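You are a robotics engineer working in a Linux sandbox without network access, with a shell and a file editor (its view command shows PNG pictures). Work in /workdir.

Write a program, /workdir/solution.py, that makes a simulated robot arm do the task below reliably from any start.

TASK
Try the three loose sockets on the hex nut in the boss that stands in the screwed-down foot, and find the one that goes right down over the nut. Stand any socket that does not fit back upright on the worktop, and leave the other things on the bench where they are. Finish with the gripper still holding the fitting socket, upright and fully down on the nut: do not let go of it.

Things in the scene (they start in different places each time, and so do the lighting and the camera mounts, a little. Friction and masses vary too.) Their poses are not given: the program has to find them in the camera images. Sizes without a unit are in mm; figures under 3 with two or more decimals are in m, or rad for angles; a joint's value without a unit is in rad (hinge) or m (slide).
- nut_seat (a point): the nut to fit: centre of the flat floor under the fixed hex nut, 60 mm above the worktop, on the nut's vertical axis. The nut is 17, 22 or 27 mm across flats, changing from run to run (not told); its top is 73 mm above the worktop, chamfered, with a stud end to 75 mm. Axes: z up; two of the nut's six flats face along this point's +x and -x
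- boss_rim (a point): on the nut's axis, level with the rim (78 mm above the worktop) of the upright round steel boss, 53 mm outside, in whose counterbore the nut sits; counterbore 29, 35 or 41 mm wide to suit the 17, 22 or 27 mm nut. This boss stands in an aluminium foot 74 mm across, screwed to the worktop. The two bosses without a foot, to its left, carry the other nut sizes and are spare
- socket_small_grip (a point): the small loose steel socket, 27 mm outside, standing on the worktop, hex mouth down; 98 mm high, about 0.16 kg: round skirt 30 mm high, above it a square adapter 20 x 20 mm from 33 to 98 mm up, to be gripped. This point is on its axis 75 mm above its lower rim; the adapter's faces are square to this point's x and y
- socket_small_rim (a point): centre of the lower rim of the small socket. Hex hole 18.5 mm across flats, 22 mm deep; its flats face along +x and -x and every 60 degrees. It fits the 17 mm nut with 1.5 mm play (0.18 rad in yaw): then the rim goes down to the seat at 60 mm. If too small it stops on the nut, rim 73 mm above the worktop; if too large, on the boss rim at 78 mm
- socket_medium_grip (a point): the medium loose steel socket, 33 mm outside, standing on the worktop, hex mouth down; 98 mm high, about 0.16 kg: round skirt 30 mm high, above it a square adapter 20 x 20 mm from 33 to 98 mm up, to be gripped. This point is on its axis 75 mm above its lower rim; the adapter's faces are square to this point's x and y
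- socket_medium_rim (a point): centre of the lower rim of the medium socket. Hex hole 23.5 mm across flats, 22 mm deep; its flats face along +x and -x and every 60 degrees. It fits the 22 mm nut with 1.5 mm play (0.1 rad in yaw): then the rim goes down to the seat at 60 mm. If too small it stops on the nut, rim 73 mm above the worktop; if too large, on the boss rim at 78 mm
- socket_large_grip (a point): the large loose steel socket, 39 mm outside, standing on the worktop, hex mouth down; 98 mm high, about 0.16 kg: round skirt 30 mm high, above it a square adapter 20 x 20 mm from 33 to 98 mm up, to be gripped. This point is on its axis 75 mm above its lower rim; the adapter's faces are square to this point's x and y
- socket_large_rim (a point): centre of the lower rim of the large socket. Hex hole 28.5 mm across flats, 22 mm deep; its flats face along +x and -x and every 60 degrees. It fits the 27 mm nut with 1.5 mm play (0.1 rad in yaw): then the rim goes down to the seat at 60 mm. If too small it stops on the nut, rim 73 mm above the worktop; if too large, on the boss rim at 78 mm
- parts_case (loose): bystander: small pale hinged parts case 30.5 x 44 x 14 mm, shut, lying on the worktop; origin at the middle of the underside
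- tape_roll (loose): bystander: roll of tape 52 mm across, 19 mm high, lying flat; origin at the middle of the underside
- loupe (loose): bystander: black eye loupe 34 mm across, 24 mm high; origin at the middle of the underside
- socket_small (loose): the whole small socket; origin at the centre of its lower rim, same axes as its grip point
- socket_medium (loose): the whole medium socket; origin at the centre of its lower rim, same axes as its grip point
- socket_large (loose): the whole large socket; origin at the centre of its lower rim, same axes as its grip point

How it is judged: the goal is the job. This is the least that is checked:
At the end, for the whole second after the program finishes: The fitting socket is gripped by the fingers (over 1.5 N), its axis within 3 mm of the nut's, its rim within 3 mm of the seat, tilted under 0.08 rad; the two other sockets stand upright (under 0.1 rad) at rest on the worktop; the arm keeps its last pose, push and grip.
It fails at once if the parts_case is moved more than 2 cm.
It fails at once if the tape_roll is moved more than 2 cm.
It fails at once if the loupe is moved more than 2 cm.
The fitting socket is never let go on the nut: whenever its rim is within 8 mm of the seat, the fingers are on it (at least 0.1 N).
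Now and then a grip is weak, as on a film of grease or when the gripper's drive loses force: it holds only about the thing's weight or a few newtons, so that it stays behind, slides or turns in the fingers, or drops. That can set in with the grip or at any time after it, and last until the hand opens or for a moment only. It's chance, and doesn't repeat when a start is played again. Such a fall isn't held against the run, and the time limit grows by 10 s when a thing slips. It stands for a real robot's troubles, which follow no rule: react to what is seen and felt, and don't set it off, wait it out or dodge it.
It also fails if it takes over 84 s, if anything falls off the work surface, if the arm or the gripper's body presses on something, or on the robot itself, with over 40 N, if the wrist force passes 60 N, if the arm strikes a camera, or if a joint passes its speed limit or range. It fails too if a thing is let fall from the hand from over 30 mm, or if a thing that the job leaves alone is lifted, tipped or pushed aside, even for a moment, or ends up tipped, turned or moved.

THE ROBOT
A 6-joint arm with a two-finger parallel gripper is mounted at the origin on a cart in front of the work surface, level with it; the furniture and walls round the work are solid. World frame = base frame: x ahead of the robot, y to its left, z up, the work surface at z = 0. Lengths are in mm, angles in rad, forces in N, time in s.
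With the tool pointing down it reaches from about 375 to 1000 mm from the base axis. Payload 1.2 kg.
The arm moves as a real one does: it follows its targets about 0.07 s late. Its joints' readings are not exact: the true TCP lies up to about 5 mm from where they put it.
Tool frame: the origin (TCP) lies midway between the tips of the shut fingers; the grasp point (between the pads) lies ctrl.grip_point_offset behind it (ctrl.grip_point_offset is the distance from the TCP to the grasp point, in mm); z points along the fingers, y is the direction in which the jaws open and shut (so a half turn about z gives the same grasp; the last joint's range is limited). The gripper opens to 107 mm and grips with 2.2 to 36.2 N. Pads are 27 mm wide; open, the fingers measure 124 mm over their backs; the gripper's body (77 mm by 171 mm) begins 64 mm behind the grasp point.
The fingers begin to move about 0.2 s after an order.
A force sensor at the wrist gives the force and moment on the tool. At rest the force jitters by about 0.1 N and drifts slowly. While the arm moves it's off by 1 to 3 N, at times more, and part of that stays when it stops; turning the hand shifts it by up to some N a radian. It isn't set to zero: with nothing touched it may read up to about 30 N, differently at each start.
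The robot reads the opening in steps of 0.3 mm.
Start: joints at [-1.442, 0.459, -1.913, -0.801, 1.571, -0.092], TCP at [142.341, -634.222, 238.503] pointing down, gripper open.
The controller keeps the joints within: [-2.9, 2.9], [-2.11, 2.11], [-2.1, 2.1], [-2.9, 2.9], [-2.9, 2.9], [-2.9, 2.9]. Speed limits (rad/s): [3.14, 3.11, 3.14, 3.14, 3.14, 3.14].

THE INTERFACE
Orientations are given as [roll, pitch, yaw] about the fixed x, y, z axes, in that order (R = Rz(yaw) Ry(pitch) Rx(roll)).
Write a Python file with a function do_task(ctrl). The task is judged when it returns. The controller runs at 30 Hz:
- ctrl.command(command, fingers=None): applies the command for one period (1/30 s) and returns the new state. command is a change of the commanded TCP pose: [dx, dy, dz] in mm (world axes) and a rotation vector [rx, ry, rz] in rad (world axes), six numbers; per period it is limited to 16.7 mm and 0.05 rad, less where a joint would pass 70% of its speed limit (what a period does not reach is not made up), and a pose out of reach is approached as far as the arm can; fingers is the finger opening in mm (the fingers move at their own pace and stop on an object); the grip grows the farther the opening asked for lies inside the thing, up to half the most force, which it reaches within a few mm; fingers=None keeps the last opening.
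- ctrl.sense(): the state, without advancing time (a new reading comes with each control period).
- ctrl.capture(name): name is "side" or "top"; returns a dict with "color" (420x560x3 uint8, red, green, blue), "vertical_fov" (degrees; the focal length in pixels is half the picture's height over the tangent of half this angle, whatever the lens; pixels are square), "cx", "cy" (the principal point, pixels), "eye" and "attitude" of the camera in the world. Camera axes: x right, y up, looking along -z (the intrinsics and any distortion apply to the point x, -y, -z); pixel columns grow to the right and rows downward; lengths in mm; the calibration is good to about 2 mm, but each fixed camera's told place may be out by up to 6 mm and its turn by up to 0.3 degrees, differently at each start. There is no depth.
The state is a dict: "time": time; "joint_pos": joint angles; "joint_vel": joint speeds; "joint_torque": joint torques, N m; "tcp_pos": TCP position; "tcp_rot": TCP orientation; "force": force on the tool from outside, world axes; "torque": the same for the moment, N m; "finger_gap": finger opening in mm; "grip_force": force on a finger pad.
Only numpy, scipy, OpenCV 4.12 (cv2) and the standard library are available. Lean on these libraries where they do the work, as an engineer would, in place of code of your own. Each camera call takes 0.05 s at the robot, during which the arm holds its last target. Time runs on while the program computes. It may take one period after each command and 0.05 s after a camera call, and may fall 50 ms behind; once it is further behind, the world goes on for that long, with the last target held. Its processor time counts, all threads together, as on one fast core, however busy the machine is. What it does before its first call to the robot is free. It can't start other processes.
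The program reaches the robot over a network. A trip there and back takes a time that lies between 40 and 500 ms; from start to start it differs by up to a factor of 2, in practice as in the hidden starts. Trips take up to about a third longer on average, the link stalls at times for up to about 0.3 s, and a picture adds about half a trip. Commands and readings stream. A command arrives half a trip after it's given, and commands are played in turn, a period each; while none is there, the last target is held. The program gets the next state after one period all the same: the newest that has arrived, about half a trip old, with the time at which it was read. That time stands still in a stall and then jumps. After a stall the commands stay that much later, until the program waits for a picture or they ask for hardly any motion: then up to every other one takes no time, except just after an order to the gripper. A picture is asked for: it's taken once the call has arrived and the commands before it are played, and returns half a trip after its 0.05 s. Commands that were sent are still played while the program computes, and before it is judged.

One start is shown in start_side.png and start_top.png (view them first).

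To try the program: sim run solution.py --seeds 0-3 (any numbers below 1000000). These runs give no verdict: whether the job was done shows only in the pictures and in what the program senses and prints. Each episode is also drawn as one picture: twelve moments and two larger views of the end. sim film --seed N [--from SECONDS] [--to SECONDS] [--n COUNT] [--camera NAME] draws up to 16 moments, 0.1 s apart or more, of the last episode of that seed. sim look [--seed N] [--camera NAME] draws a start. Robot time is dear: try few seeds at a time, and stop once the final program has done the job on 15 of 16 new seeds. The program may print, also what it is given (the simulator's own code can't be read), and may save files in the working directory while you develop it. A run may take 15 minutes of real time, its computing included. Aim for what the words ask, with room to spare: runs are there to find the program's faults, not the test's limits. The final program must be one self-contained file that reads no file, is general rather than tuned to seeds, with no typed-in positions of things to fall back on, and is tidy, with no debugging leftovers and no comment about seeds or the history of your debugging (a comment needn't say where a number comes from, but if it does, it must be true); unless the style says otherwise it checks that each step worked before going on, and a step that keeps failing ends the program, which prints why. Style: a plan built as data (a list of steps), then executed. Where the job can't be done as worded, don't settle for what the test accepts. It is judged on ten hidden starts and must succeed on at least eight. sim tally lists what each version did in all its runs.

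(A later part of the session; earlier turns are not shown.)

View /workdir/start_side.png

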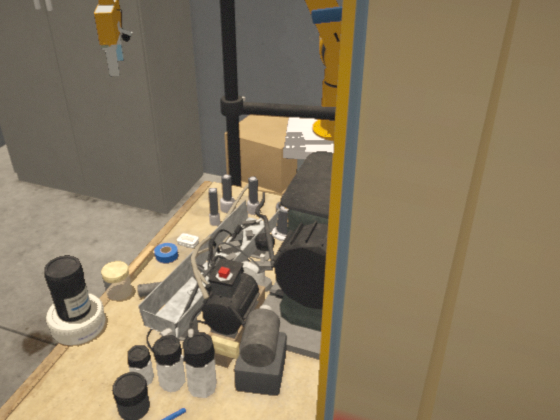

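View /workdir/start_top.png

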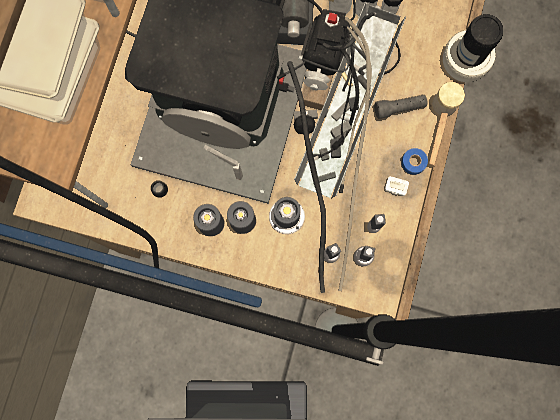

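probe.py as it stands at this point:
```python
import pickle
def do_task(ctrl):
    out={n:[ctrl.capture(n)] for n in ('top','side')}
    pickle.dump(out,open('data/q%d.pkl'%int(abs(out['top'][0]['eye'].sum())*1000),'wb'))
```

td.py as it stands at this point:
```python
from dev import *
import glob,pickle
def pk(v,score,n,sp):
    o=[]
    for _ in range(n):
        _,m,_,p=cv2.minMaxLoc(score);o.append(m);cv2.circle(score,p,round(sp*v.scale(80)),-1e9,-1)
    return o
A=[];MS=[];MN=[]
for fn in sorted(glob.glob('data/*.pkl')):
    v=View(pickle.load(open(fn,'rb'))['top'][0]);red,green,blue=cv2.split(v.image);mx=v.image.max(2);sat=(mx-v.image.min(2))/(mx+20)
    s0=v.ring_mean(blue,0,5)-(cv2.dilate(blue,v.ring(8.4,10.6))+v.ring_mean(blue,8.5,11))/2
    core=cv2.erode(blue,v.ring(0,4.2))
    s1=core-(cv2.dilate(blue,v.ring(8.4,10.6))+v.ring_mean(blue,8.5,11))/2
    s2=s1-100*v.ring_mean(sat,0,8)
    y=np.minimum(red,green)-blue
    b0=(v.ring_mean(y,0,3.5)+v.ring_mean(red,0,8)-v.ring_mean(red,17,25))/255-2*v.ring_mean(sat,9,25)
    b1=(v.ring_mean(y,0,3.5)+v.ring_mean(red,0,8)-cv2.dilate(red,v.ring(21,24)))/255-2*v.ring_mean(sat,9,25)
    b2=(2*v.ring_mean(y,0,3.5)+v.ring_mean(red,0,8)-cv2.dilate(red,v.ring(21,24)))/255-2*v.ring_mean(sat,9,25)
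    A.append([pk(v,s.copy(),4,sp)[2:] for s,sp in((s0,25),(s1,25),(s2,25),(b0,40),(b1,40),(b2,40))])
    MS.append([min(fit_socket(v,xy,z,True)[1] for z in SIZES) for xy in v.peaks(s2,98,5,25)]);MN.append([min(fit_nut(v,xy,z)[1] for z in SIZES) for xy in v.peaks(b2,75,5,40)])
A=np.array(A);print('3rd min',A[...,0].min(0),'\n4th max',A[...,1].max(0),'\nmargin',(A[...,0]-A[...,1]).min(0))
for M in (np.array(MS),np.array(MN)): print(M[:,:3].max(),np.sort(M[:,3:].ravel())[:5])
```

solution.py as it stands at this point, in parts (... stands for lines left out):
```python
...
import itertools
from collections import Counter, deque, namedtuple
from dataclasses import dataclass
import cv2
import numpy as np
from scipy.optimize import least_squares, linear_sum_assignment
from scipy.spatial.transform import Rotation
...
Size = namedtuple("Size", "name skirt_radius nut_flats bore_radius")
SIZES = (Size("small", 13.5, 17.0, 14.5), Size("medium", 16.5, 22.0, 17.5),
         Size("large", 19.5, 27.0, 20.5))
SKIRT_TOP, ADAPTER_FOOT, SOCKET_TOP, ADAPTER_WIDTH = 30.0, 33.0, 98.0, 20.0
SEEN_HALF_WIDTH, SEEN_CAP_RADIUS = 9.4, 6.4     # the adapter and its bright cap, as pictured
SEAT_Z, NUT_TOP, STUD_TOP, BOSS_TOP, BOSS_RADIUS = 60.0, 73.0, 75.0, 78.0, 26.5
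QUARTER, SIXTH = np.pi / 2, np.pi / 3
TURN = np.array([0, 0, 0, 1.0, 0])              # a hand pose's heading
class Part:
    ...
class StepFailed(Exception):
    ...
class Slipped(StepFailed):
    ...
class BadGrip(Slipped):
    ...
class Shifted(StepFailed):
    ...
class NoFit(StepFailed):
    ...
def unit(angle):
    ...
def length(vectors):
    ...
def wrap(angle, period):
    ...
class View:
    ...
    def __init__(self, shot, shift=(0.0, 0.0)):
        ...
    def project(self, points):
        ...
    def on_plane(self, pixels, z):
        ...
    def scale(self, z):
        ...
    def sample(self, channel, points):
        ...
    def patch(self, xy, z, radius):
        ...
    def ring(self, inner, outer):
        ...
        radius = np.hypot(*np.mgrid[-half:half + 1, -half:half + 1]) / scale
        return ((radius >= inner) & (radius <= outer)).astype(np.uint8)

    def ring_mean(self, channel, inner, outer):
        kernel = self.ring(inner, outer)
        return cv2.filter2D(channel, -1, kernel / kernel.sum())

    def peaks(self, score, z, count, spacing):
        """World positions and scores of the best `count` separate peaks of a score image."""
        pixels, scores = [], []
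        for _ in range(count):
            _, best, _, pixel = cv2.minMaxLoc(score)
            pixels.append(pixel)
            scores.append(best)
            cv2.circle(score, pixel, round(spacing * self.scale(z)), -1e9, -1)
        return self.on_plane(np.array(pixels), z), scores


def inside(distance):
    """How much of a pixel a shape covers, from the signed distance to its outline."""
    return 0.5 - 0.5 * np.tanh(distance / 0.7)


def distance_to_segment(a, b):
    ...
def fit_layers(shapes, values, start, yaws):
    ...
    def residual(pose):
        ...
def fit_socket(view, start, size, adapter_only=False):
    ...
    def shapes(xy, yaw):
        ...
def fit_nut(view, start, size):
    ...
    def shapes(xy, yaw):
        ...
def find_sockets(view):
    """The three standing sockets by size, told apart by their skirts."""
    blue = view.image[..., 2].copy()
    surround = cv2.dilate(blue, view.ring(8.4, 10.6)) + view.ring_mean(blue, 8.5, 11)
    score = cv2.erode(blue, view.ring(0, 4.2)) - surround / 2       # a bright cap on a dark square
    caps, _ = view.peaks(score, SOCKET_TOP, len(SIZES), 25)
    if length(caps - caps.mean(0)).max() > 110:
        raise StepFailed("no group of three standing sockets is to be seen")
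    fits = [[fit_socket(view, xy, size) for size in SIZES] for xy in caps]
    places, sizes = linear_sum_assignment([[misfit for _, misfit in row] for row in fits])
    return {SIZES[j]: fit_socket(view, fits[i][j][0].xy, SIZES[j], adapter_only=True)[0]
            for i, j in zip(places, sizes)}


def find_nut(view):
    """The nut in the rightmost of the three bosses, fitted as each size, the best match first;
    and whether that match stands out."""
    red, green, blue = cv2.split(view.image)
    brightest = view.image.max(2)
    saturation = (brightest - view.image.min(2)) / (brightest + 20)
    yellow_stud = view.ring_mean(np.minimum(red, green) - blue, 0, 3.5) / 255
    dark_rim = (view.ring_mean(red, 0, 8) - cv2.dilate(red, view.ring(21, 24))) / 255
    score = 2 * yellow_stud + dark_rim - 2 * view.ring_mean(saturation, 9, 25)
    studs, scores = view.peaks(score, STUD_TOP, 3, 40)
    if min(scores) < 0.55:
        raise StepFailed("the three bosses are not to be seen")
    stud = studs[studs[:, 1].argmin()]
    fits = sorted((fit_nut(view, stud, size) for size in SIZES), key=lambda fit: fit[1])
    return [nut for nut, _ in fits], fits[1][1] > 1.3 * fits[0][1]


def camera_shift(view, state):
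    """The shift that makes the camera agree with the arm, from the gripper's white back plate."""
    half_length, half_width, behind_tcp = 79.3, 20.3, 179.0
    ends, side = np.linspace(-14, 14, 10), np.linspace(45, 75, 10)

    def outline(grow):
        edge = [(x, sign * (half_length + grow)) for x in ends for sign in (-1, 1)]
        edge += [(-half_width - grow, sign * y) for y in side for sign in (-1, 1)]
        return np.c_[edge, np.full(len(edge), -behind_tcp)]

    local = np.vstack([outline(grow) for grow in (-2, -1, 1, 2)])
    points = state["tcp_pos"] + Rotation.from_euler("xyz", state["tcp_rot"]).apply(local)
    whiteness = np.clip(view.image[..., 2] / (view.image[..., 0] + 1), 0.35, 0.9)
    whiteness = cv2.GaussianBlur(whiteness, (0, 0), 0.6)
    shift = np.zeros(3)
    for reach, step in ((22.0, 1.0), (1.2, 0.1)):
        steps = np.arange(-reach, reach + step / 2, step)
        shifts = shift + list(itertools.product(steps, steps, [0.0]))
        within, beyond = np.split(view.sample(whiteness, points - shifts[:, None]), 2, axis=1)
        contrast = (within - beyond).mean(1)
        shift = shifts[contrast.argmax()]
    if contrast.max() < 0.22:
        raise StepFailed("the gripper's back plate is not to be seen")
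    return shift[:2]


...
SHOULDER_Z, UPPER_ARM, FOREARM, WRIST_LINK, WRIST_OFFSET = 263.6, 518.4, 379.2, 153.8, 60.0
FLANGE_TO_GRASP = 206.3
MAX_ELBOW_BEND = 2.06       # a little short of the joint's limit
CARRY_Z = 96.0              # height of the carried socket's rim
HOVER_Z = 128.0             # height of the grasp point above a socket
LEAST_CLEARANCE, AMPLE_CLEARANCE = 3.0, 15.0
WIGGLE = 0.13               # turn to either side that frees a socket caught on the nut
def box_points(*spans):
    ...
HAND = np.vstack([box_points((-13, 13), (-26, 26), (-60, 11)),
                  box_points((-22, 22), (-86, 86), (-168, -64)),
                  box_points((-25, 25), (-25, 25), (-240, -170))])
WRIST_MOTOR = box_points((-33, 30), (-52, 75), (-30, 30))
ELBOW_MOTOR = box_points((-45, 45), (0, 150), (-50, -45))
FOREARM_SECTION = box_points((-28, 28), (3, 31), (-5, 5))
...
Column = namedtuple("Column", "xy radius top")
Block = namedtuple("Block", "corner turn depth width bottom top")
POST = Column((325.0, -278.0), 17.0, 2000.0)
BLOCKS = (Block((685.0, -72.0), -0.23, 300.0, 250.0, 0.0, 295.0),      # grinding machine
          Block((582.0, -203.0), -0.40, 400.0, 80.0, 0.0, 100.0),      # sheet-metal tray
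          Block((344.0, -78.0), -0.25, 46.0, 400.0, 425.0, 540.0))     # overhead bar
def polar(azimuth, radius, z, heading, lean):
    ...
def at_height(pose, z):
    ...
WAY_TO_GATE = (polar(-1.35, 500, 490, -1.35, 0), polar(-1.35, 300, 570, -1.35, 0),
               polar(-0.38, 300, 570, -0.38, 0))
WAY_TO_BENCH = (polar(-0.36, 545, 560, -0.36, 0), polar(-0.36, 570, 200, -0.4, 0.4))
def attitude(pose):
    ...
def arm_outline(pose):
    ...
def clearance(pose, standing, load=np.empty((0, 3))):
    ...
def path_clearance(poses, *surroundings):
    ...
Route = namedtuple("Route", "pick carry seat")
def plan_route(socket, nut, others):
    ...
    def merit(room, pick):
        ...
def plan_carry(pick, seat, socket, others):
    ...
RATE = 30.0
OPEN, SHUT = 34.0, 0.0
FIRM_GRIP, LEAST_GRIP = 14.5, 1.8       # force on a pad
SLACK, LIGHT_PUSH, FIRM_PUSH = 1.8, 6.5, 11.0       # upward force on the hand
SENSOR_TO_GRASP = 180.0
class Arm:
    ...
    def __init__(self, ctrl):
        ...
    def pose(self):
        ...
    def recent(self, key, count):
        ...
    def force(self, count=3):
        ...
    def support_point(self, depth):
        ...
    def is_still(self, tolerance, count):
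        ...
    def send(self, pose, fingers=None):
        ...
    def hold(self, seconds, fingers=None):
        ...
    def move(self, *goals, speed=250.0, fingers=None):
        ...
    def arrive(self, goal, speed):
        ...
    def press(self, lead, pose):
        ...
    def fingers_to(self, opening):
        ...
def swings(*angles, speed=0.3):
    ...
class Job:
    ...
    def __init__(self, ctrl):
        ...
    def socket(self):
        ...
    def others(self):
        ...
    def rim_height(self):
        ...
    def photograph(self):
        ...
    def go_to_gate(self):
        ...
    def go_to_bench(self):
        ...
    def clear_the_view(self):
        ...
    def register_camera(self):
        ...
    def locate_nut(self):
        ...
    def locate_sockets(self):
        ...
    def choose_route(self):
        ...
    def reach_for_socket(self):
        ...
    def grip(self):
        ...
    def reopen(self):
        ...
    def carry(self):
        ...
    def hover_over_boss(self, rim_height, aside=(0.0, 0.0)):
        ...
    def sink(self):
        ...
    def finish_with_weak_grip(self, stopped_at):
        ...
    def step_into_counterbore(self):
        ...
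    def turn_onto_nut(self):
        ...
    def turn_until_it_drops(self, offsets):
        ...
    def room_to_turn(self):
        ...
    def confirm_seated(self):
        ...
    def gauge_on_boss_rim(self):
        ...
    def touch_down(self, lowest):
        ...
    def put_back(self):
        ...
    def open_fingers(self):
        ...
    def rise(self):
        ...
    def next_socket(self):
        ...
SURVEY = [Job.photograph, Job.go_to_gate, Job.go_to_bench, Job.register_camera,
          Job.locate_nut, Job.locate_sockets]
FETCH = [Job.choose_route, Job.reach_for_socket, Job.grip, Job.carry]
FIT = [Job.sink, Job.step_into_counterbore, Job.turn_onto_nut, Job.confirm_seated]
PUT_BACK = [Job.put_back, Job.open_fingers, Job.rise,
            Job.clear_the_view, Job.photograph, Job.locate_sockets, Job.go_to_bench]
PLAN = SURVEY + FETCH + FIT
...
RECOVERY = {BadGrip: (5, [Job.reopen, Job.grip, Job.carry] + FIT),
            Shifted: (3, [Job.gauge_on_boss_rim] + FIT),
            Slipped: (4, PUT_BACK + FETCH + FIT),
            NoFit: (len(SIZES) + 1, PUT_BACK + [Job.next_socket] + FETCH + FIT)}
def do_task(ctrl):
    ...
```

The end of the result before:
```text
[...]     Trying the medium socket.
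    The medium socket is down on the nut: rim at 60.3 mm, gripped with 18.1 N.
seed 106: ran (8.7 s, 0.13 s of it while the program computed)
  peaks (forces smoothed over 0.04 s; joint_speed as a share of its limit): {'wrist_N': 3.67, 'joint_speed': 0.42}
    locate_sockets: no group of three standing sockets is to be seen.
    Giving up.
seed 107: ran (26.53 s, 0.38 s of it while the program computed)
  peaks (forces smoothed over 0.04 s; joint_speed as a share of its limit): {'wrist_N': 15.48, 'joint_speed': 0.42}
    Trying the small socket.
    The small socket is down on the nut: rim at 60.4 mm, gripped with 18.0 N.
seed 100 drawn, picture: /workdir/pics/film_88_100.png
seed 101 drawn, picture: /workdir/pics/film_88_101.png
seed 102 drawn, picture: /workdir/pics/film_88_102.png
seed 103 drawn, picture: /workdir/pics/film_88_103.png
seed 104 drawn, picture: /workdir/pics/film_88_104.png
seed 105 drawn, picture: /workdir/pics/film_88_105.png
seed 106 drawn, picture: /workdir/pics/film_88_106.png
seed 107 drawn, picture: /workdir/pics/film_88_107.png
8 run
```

```bash
cd /workdir; ls data > /tmp/a; sim run probe.py --seeds 106-106 >/dev/null; f=$(ls data | grep -v -x -f /tmp/a); echo $f; cat > td.py <<E
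from solution import *
import pickle
v=View(pickle.load(open('data/$f','rb'))['top'][0]);blue=v.image[...,2].copy()
sc=cv2.erode(blue,v.ring(0,4.2))-(cv2.dilate(blue,v.ring(8.4,10.6))+v.ring_mean(blue,8.5,11))/2
print(v.peaks(sc,98,7,25))
u,w=v.project([520,-210,50]).astype(int)
cv2.imwrite('o.png',cv2.resize(v.image[w-50:w+45,u-70:u+70,::-1].astype(np.uint8),None,fx=9,fy=9,interpolation=0))
E
python3 td.py
```

View /workdir/o.png

```text
q1527742.pkl
(array([[ 467.61669785, -272.02796067],
       [ 522.67507065, -298.3148764 ],
       [ 781.74370738, -248.05856078],
       [ 469.85276161, -208.35327103],
       [ 583.20092068,  142.54038493],
       [ 513.91912061, -143.13169298],
       [ 802.86270803, -226.78563291]]), [83.890625, 73.875, 61.609375, 53.984375, 44.203125, 38.9375, 38.734375])
```

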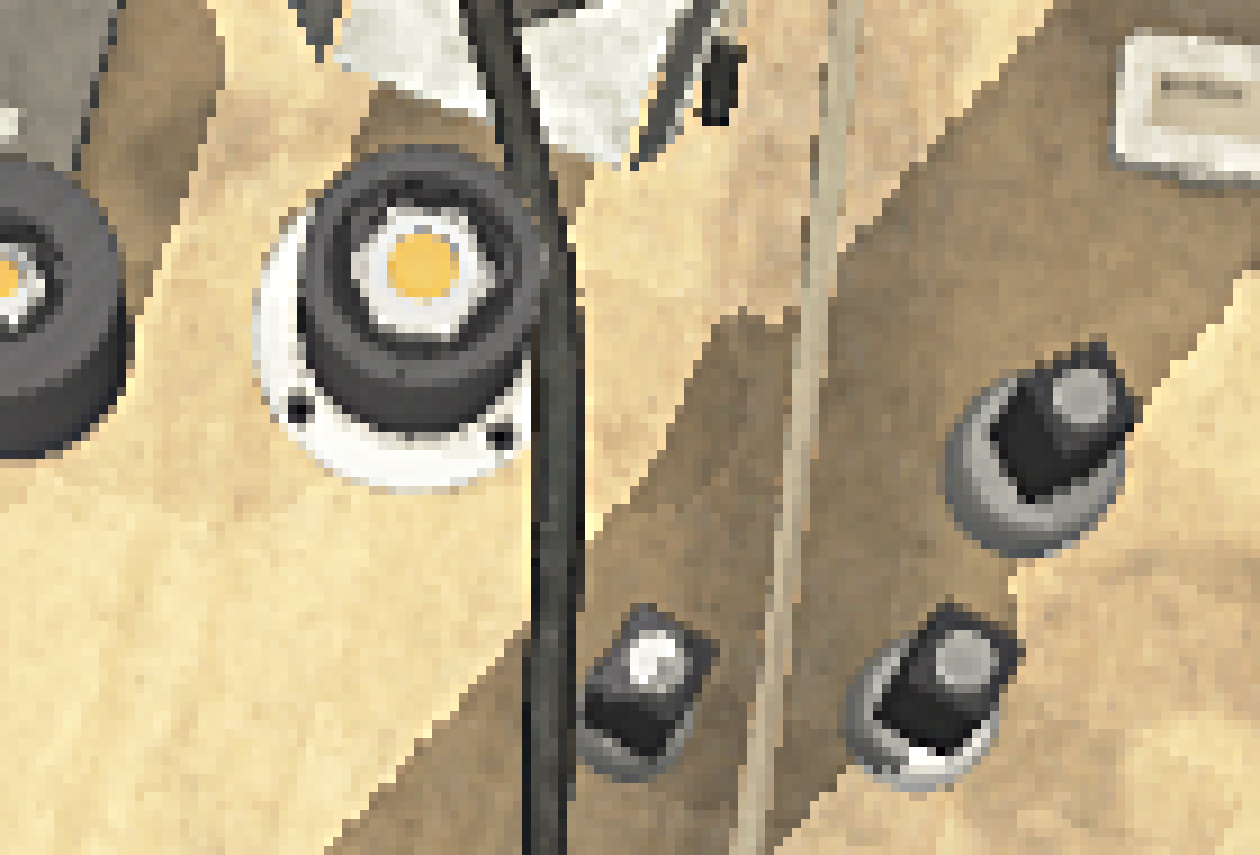

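```bash
cd /workdir; cat > td.py <<'E'
from solution import *
import pickle,glob
shots={}
for f in glob.glob('data/*.pkl'): s=pickle.load(open(f,'rb'))['top'][0];shots[f]=s
for f in glob.glob('logs/*.pkl'):
    for k,(n,st,s) in enumerate(pickle.load(open(f,'rb'))[1]):
        if k>=2 and '155567' not in f and '158357' not in f: shots[f+str(k)]=s
rng=np.random.default_rng(1)
def shade(s):
    v=View(s);c=v.project([rng.uniform(470,560),rng.uniform(-300,-50),70]);n=unit(rng.uniform(0,6.3));yy,xx=np.mgrid[:420,:560]
    m=np.abs((xx-c[0])*n[0]+(yy-c[1])*n[1])<rng.uniform(8,40)
    return dict(s,color=(s['color']*np.where(m,.58,1)[...,None]).astype(np.uint8))
def caps(v,k):
    red,green,blue=cv2.split(v.image);lb=np.log(blue+10);warm=(red-blue)/(red+10)
    sc=v.ring_mean(lb,0,5)-(cv2.dilate(lb,v.ring(8.4,10.6))+v.ring_mean(lb,8.5,11))/2
    if k>=1: sc=sc-2*v.ring_mean(np.abs(warm),0,9)
    if k>=2: sc=sc+2*v.ring_mean(np.clip(warm,0,.3),18,32)
    if k>=3: sc=sc+.5*(cv2.erode(lb,v.ring(0,4.2))-v.ring_mean(lb,0,5))
    return v.peaks(sc,98,4,25)
def studs(v,k):
    red,green,blue=cv2.split(v.image);mx=v.image.max(2);sat=(mx-v.image.min(2))/(mx+20)
    y=v.ring_mean((np.minimum(red,green)-blue)/(mx+20),0,3.5);lr=np.log(red+10)
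    rim=v.ring_mean(lr,0,8)-(cv2.dilate(lr,v.ring(21,24)) if k%2 else v.ring_mean(lr,19,24))
    return v.peaks((2 if k<2 else 3)*y+.5*np.minimum(rim,.7)-(2 if k<2 else 3)*v.ring_mean(sat,9,25),75,4,40)
if __name__=='__main__':
  for name,fn,ok in(('caps',caps,lambda P:((P[:3,0]<560)&(P[:3,0]>445)&(P[:3,1]<-180)).all()),('studs',studs,lambda P:((P[:3,0]<600)&(P[:3,0]>490)&(P[:3,1]>-175)).all())):
    for k in range(4):
      for sh in (0,1):
        rng=np.random.default_rng(1)
        R=[fn(View(shade(s) if sh else s),k) for s in shots.values() for _ in range(1+2*sh)];S=np.array([r[1] for r in R])
        print(name,k,sh,'bad',sum(not ok(r[0]) for r in R),'/',len(R),'3rd min %.2f 4th max %.2f margin %.2f'%(S[:,2].min(),S[:,3].max(),(S[:,2]-S[:,3]).min()))
E
python3 td.py
```

```text
caps 0 0 bad 12 / 30 3rd min 0.62 4th max 0.76 margin 0.00
caps 0 1 bad 48 / 90 3rd min 0.52 4th max 0.76 margin 0.00
caps 1 0 bad 10 / 30 3rd min 0.44 4th max 0.70 margin 0.00
caps 1 1 bad 39 / 90 3rd min 0.41 4th max 0.69 margin 0.00
caps 2 0 bad 0 / 30 3rd min 0.88 4th max 0.86 margin 0.06
caps 2 1 bad 0 / 90 3rd min 0.68 4th max 0.86 margin 0.02
caps 3 0 bad 0 / 30 3rd min 0.87 4th max 0.80 margin 0.16
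caps 3 1 bad 0 / 90 3rd min 0.68 4th max 0.80 margin 0.04
studs 0 0 bad 0 / 30 3rd min 0.81 4th max 0.89 margin 0.09
studs 0 1 bad 1 / 90 3rd min 0.74 4th max 0.89 margin 0.04
studs 1 0 bad 0 / 30 3rd min 0.75 4th max 0.57 margin 0.34
studs 1 1 bad 0 / 90 3rd min 0.55 4th max 0.57 margin 0.08
studs 2 0 bad 0 / 30 3rd min 1.09 4th max 1.15 margin 0.17
studs 2 1 bad 0 / 90 3rd min 1.03 4th max 1.15 margin 0.03
studs 3 0 bad 0 / 30 3rd min 1.03 4th max 0.88 margin 0.36
studs 3 1 bad 0 / 90 3rd min 0.84 4th max 0.88 margin 0.09
```

```bash
cd /workdir; python3 - <<'E'
s=open('solution.py').read()
def rep(a,b):
    global s
    assert s.count(a)==1,(s.count(a),a); s=s.replace(a,b)
a=s.index("    def peaks(");b=s.index("def inside(")
s=s[:a]+'''    def three_peaks(self, score, z, least, spread, what):
        """World positions of the best three peaks of a score image that lie close together."""
        peaks = []
        for _ in range(6):
            _, best, _, pixel = cv2.minMaxLoc(score)
            cv2.circle(score, pixel, round(35 * self.scale(z)), -1e9, -1)
            if best > least:
                peaks.append(self.on_plane(np.array(pixel), z))
        for group in map(np.array, itertools.combinations(peaks, 3)):
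            if length(group - group.mean(0)).max() < spread:
                return group
        raise StepFailed(f"three {what} are not to be seen")


'''+s[b:]
a=s.index("    blue = view.image[..., 2].copy()");b=s.index("    fits = [[fit_socket")
s=s[:a]+'''    red, _, blue = cv2.split(view.image)
    shade, warmth = np.log(blue + 10), (red - blue) / (red + 10)    # ratios hold in shadow too
    cap = view.ring_mean(shade, 0, 5) + cv2.erode(shade, view.ring(0, 4.2))
    square = view.ring_mean(shade, 8.5, 11) + cv2.dilate(shade, view.ring(8.4, 10.6))
    steel_on_wood = (view.ring_mean(np.clip(warmth, 0, 0.3), 18, 32)
                     - view.ring_mean(np.abs(warmth), 0, 9))
    caps = view.three_peaks((cap - square) / 2 + 2 * steel_on_wood, SOCKET_TOP,
                            least=0.55, spread=110, what="standing sockets")
'''+s[b:]
a=s.index("    yellow_stud =");b=s.index("    stud = studs[")
s=s[:a]+'''    yellow_stud = view.ring_mean((np.minimum(red, green) - blue) / (brightest + 20), 0, 3.5)
    shade = np.log(red + 10)
    dark_rim = view.ring_mean(shade, 0, 8) - cv2.dilate(shade, view.ring(21, 24))
    score = 3 * (yellow_stud - view.ring_mean(saturation, 9, 25)) + np.minimum(dark_rim, 0.7) / 2
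    studs = view.three_peaks(score, STUD_TOP, least=0.6, spread=140, what="bosses")
'''+s[b:]
open('solution.py','w').write(s)
E
cat > tsh.py <<'E'
from td import *
E_=[];bad=0;n=0
for name,s in shots.items():
    v=View(s);S=find_sockets(v);N,c=find_nut(v)
    if not name.startswith('data') or '1527' in name: print(name,[(k.name[0],p.xy.round(),round(np.degrees(p.yaw))) for k,p in S.items()],N[0].size.name,c)
    for _ in range(3):
        w=View(shade(s));n+=1
        try: S2=find_sockets(w);N2,c2=find_nut(w)
        except StepFailed as e: print(name,e);bad+=1;continue
        if N2[0].size!=N[0].size or max(length(S[k].xy-S2[k].xy) for k in S)>10: print(name,'size',N2[0].size==N[0].size,c2);bad+=1;continue
        E_+=[(length(S[k].xy-S2[k].xy),abs(np.degrees(wrap(S[k].yaw-S2[k].yaw,QUARTER))),length(N[0].xy-N2[0].xy),abs(np.degrees(wrap(N[0].yaw-N2[0].yaw,SIXTH)))) for k in S]
print(bad,n);print(np.percentile(E_,[50,90,97,100],axis=0).round(1))
E
OMP_NUM_THREADS=1 python3 tsh.py
```

```text
data/p00.pkl size False False
data/p02.pkl size False False
data/q1527742.pkl [('m', array([ 468., -273.]), -30), ('l', array([ 523., -300.]), 27), ('s', array([ 468., -209.]), -31)] large True
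data/q1584108.pkl size False False
logs/156754.pkl2 [('s', array([ 533., -284.]), -26), ('l', array([ 477., -263.]), 8), ('m', array([ 474., -203.]), 30)] medium True
logs/158637.pkl2 [('m', array([ 469., -274.]), 32), ('s', array([ 524., -291.]), -23), ('l', array([ 477., -206.]), -11)] medium True
logs/158857.pkl2 [('s', array([ 479., -270.]), 13), ('l', array([ 537., -284.]), -8), ('m', array([ 485., -202.]), -32)] small True
logs/158410.pkl2 [('s', array([ 527., -283.]), -30), ('l', array([ 475., -260.]), -10), ('m', array([ 482., -201.]), 18)] small True
logs/158410.pkl3 [('s', array([ 527., -283.]), -30), ('l', array([ 475., -260.]), -10), ('m', array([ 482., -201.]), 18)] small True
3 90
[[0.  0.  0.  0.1]
 [0.2 0.9 0.2 1. ]
 [0.3 1.9 0.3 2.1]
 [0.5 7.1 0.6 2.7]]
```

```bash
cd /workdir; python3 - <<'E'
s=open('solution.py').read()
a=s.index("    stud = studs[");b=s.index("def camera_shift")
s=s[:a]+'''    fits = [[fit_nut(view, stud, size) for size in SIZES] for stud in studs[studs[:, 1].argsort()]]
    misfits = np.array([[misfit for _, misfit in row] for row in fits])
    totals = np.full(len(SIZES), np.inf)        # the spare bosses have the other two sizes
    for sizes in itertools.permutations(range(len(SIZES))):
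        totals[sizes[0]] = min(totals[sizes[0]], misfits[range(len(sizes)), sizes].sum())
    order = totals.argsort()
    return [fits[0][i][0] for i in order], totals[order[1]] > 1.15 * totals[order[0]]


'''+s[b:]
open('solution.py','w').write(s)
E
OMP_NUM_THREADS=1 python3 tsh.py | grep -v ^logs; awk 'length>100{print FNR": "length}' solution.py; sim run solution.py --seeds 106-106 | grep -v printed
```

```text
data/q1527742.pkl [('m', array([ 468., -273.]), -30), ('l', array([ 523., -300.]), 27), ('s', array([ 468., -209.]), -31)] large True
0 90
[[0.  0.  0.  0.1]
 [0.2 1.  0.2 1.1]
 [0.3 1.9 0.3 2. ]
 [0.5 7.1 0.6 2.7]]
seed 106: ran (25.96 s, 0.49 s of it while the program computed)
  peaks (forces smoothed over 0.04 s; joint_speed as a share of its limit): {'wrist_N': 11.84, 'joint_speed': 0.42}
    Trying the large socket.
    The large socket is down on the nut: rim at 60.3 mm, gripped with 18.1 N.
seed 106 drawn, picture: /workdir/pics/film_90_106.png
1 run
```

```bash
cd /workdir; md5sum solution.py; sim run solution.py --seeds 200-207 | grep -v -E "printed|drawn"; sim run solution.py --seeds 208-215 | grep -v -E "printed|drawn"
python3 - <<'E'
import cv2,glob,numpy as np
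T=[]
for s in range(200,216):
    im=cv2.imread(sorted(glob.glob('pics/film_*_%d.png'%s))[-1])[675:]
    t=np.hstack([im[150:340,240:470],im[130:320,760:960]]);cv2.putText(t,str(s),(3,15),0,.55,(0,255,255),2);T.append(t)
for k in (0,1): cv2.imwrite('e%d.png'%k,cv2.resize(np.vstack([np.hstack(T[i:i+2]) for i in range(8*k,8*k+8,2)]),None,fx=2,fy=2,interpolation=cv2.INTER_CUBIC))
E
```

View /workdir/e0.png

View /workdir/e1.png

```text
810a710cc27a3f983d5b252eeddd0591  solution.py
seed 200: ran (25.28 s, 0.76 s of it while the program computed)
  peaks (forces smoothed over 0.04 s; joint_speed as a share of its limit): {'wrist_N': 18.03, 'joint_speed': 0.42}
    Trying the medium socket.
    The medium socket is down on the nut: rim at 60.3 mm, gripped with 18.0 N.
seed 201: ran (26.17 s, 0.88 s of it while the program computed)
  peaks (forces smoothed over 0.04 s; joint_speed as a share of its limit): {'wrist_N': 12.65, 'joint_speed': 0.42}
    Trying the small socket.
    The small socket is down on the nut: rim at 60.3 mm, gripped with 18.0 N.
seed 202: ran (20.96 s, 0.65 s of it while the program computed)
  peaks (forces smoothed over 0.04 s; joint_speed as a share of its limit): {'wrist_N': 19.09, 'joint_speed': 0.42}
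    Trying the medium socket.
    The medium socket is down on the nut: rim at 60.1 mm, gripped with 18.1 N.
seed 203: ran (26.94 s, 0.44 s of it while the program computed)
  peaks (forces smoothed over 0.04 s; joint_speed as a share of its limit): {'wrist_N': 18.63, 'joint_speed': 0.42}
    Trying the medium socket.
    The medium socket is down on the nut: rim at 60.3 mm, gripped with 18.1 N.
seed 204: ran (26.28 s, 0.99 s of it while the program computed)
  peaks (forces smoothed over 0.04 s; joint_speed as a share of its limit): {'wrist_N': 10.57, 'joint_speed': 0.42}
    Trying the small socket.
    The small socket is down on the nut: rim at 60.0 mm, gripped with 18.1 N.
seed 205: ran (30.57 s, 0.61 s of it while the program computed)
  peaks (forces smoothed over 0.04 s; joint_speed as a share of its limit): {'wrist_N': 19.31, 'joint_speed': 0.42}
    Trying the small socket.
    The fingers slide along the socket, which stopped at 60.5 mm.
    The small socket is down on the nut: rim at 56.2 mm, gripped with 18.1 N.
seed 206: ran (33.96 s, 0.99 s of it while the program computed)
  peaks (forces smoothed over 0.04 s; joint_speed as a share of its limit): {'wrist_N': 20.46, 'joint_speed': 0.42}
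    Trying the small socket.
    The small socket is down on the nut: rim at 60.4 mm, gripped with 18.0 N.
seed 207: ran (21.28 s, 0.58 s of it while the program computed)
  peaks (forces smoothed over 0.04 s; joint_speed as a share of its limit): {'wrist_N': 18.71, 'joint_speed': 0.42}
    Trying the small socket.
    The small socket is down on the nut: rim at 60.2 mm, gripped with 18.0 N.
8 run
seed 208: ran (26.22 s, 0.43 s of it while the program computed)
  peaks (forces smoothed over 0.04 s; joint_speed as a share of its limit): {'wrist_N': 18.48, 'joint_speed': 0.42}
    Trying the large socket.
    The large socket is down on the nut: rim at 60.4 mm, gripped with 18.1 N.
seed 209: ran (33.04 s, 0.45 s of it while the program computed)
  peaks (forces smoothed over 0.04 s; joint_speed as a share of its limit): {'wrist_N': 17.78, 'joint_speed': 0.42}
    Trying the small socket.
    confirm_seated: the socket stops at 62.0 mm.
    The small socket is down on the nut: rim at 60.0 mm, gripped with 18.1 N.
seed 210: ran (29.51 s, 0.87 s of it while the program computed)
  peaks (forces smoothed over 0.04 s; joint_speed as a share of its limit): {'wrist_N': 15.92, 'joint_speed': 0.42}
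    Trying the large socket.
    The large socket is down on the nut: rim at 60.8 mm, gripped with 18.1 N.
seed 211: ran (22.37 s, 0.64 s of it while the program computed)
  peaks (forces smoothed over 0.04 s; joint_speed as a share of its limit): {'wrist_N': 13.22, 'joint_speed': 0.42}
    Trying the small socket.
    The small socket is down on the nut: rim at 59.9 mm, gripped with 18.1 N.
seed 212: ran (25.48 s, 0.77 s of it while the program computed)
  peaks (forces smoothed over 0.04 s; joint_speed as a share of its limit): {'wrist_N': 17.28, 'joint_speed': 0.42}
    Trying the large socket.
    The large socket is down on the nut: rim at 60.3 mm, gripped with 18.0 N.
seed 213: ran (28.52 s, 1.05 s of it while the program computed)
  peaks (forces smoothed over 0.04 s; joint_speed as a share of its limit): {'wrist_N': 15.93, 'joint_speed': 0.42}
    Trying the medium socket.
    The medium socket is down on the nut: rim at 60.8 mm, gripped with 18.0 N.
seed 214: ran (25.99 s, 0.63 s of it while the program computed)
  peaks (forces smoothed over 0.04 s; joint_speed as a share of its limit): {'wrist_N': 18.5, 'joint_speed': 0.42}
    Trying the small socket.
    The small socket is down on the nut: rim at 60.5 mm, gripped with 18.1 N.
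seed 215: ran (22.08 s, 0.53 s of it while the program computed)
  peaks (forces smoothed over 0.04 s; joint_speed as a share of its limit): {'wrist_N': 18.75, 'joint_speed': 0.42}
    Trying the large socket.
    The large socket is down on the nut: rim at 60.5 mm, gripped with 18.0 N.
8 run
```

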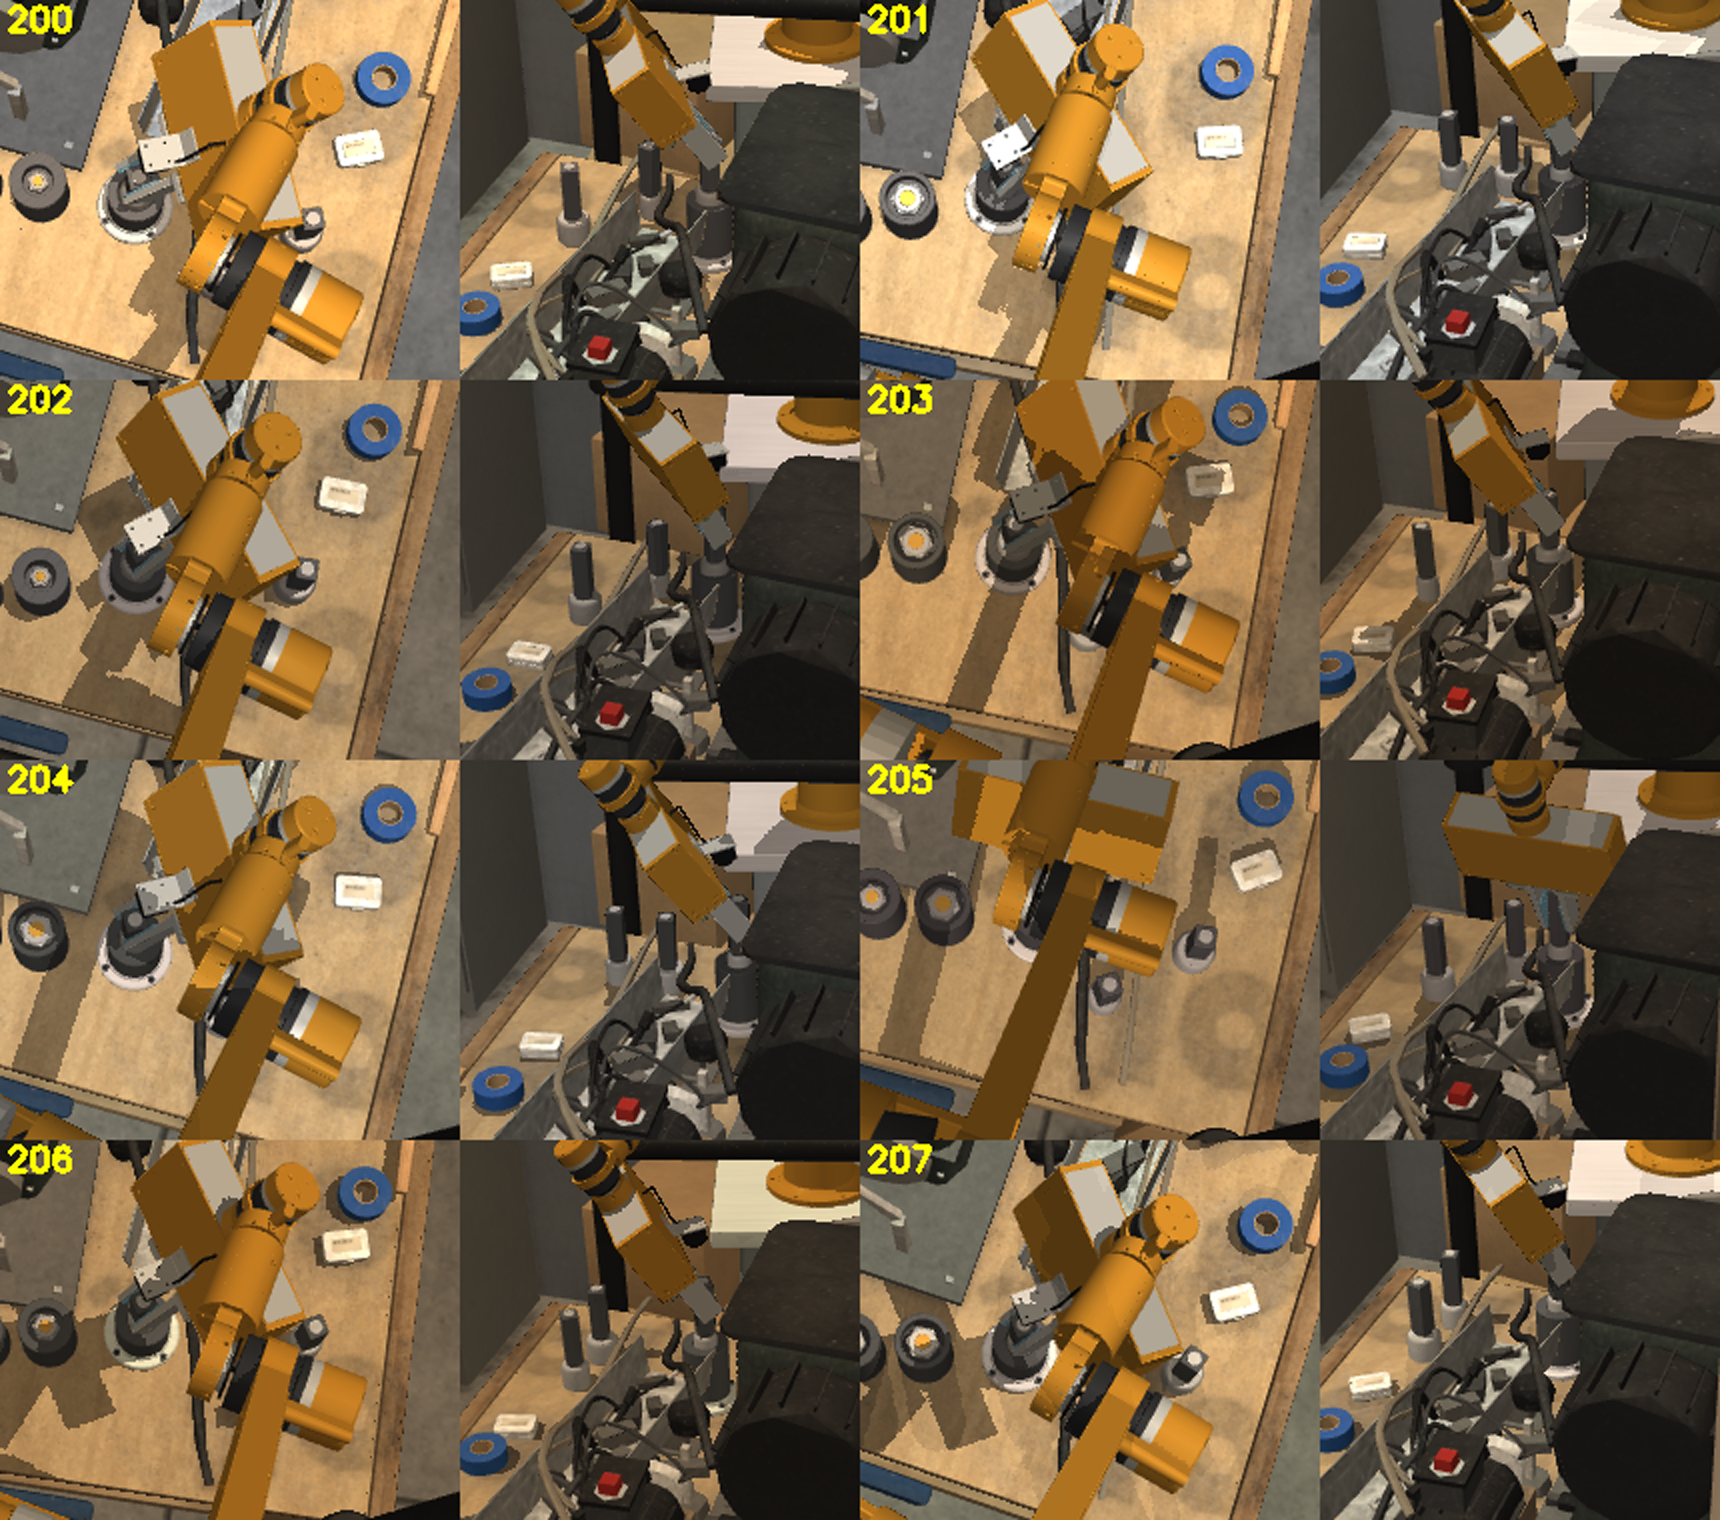

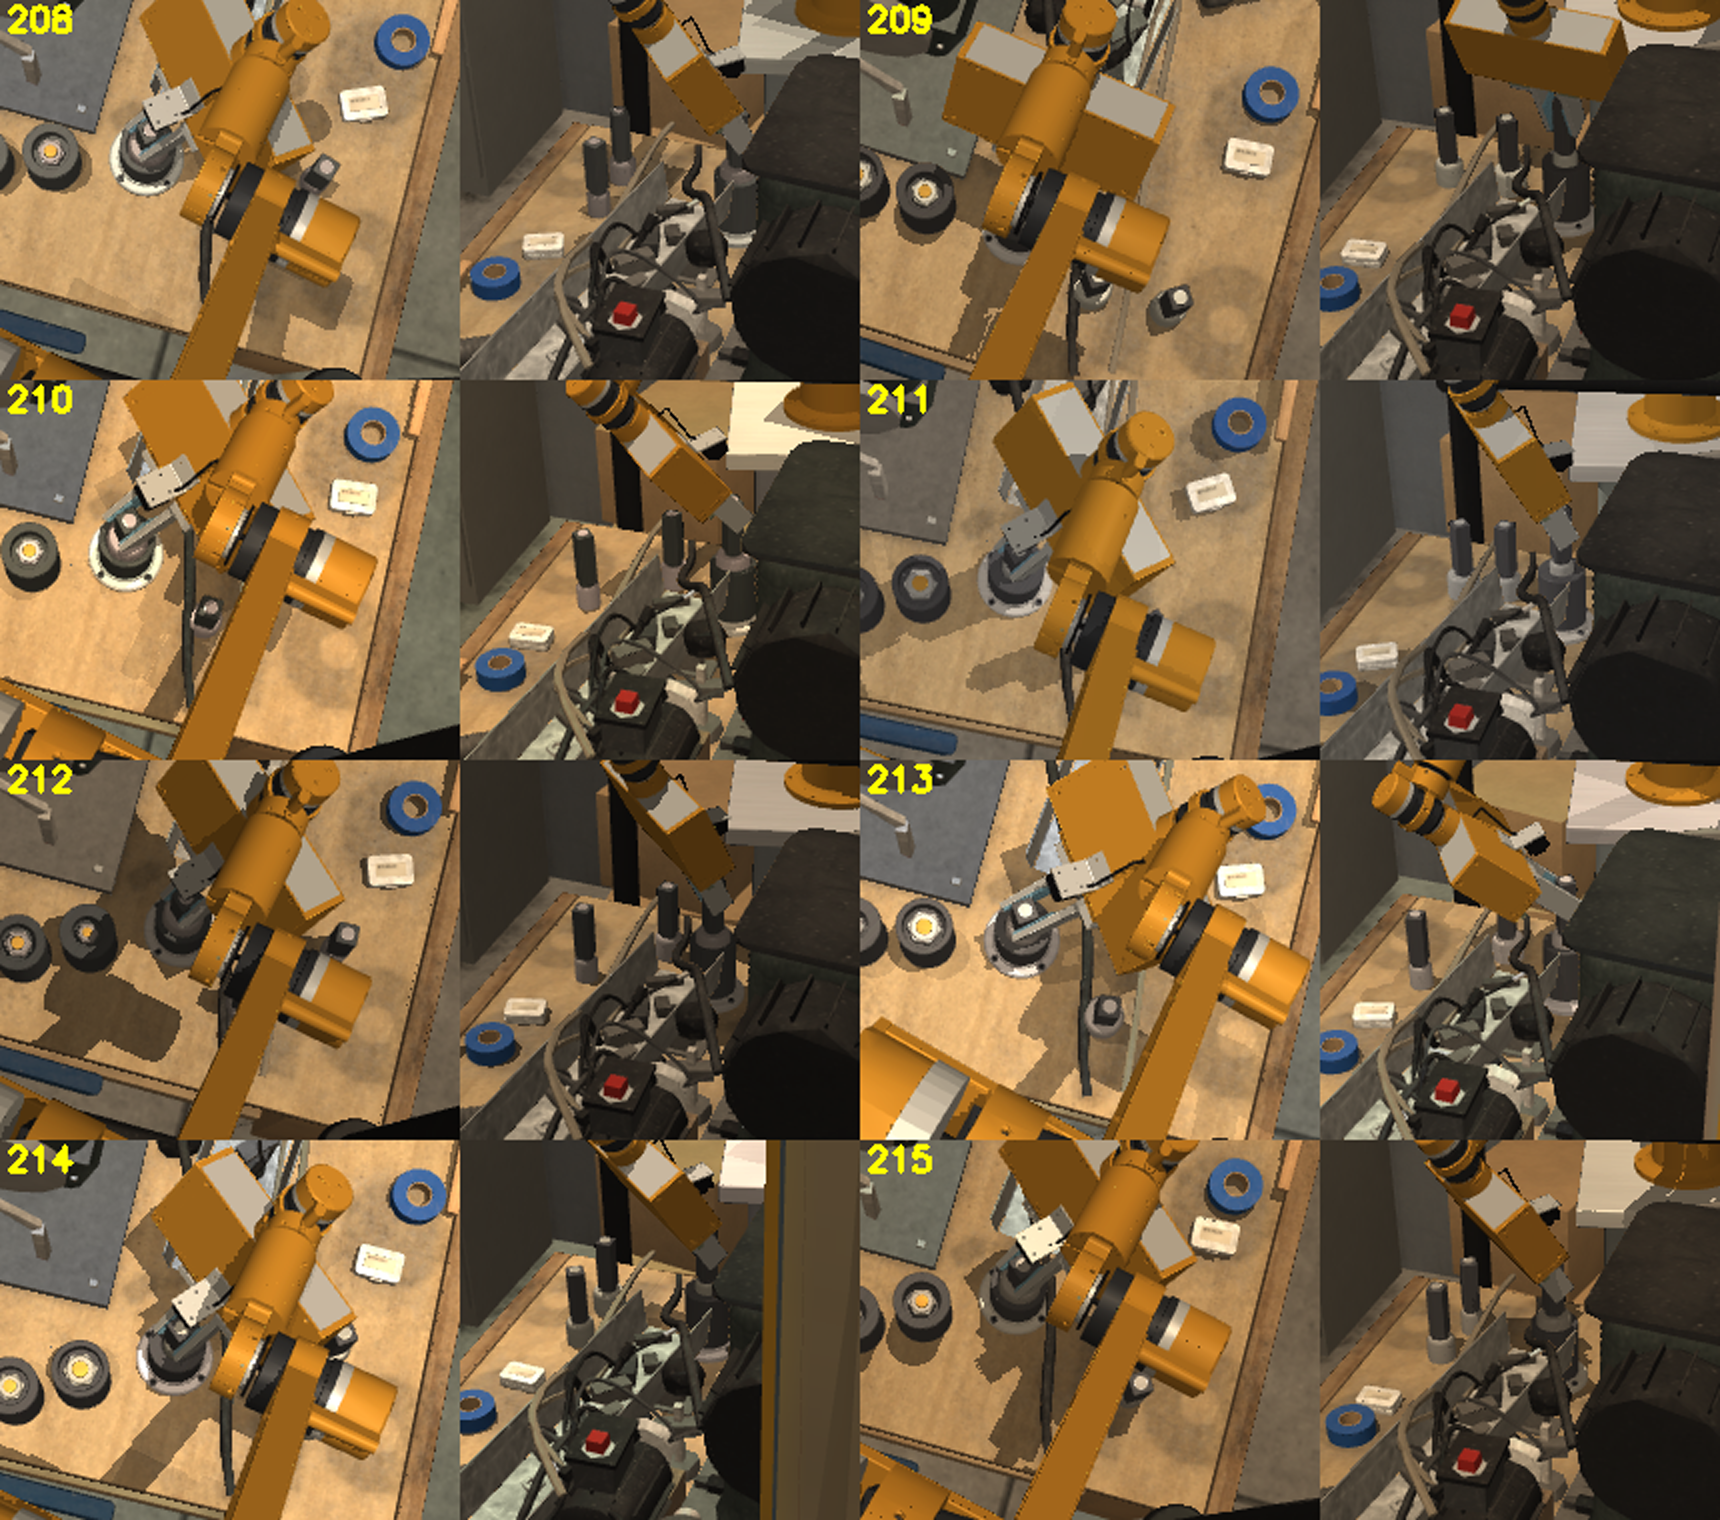

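```bash
cd /workdir; sim tally | tail -15; mkdir -p dev && mv $(ls | grep -v -x -E 'solution.py|start_side.png|start_top.png|pics|dev') dev/; ls; md5sum solution.py; grep -n -i -E "seed|debug|open\(|pickle" solution.py
```

```text
versions 1-21: 71 runs
version 22, dev_behind.py: 1 runs, on seeds 12; peak wrist force 16 N, highest fall 0 mm, largest shift of a thing to be left alone 0 mm
version 23, dev_big.py: 1 runs, on seeds 18; peak wrist force 22 N, highest fall 0 mm, largest shift of a thing to be left alone 0 mm
version 24, dev_alias.py: 1 runs, on seeds 11; peak wrist force 20 N, highest fall 0 mm, largest shift of a thing to be left alone 0 mm
version 25, dev_twist.py: 1 runs, on seeds 16; peak wrist force 18 N, highest fall 2 mm, largest shift of a thing to be left alone 0 mm
version 26, dev_slidseat.py: 1 runs, on seeds 16; peak wrist force 0 N, highest fall 0 mm, largest shift of a thing to be left alone 0 mm
version 27, dev_weakchamfer.py: 1 runs, on seeds 14; peak wrist force 0 N, highest fall 0 mm, largest shift of a thing to be left alone 0 mm
version 28, dev_weakchamfer.py: 1 runs, on seeds 14; peak wrist force 23 N, highest fall 43 mm, largest shift of a thing to be left alone 0 mm
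version 29, dev_slidseat.py: 1 runs, on seeds 16; peak wrist force 19 N, highest fall 11 mm, largest shift of a thing to be left alone 0 mm
version 30, dev_slidseat.py: 1 runs, on seeds 16; peak wrist force 19 N, highest fall 0 mm, largest shift of a thing to be left alone 0 mm
version 31, dev_weakchamfer.py: 1 runs, on seeds 14; peak wrist force 23 N, highest fall 0 mm, largest shift of a thing to be left alone 0 mm
version 32, solution.py: 8 runs, on seeds 100-107; peak wrist force 20 N, highest fall 0 mm, largest shift of a thing to be left alone 0 mm
version 33, solution.py as it stands: 17 runs, on seeds 106,200-215; peak wrist force 20 N, highest fall 0 mm, largest shift of a thing to be left alone 0 mm
dev
pics
solution.py
start_side.png
start_top.png
810a710cc27a3f983d5b252eeddd0591  solution.py
616:    def reopen(self):
```

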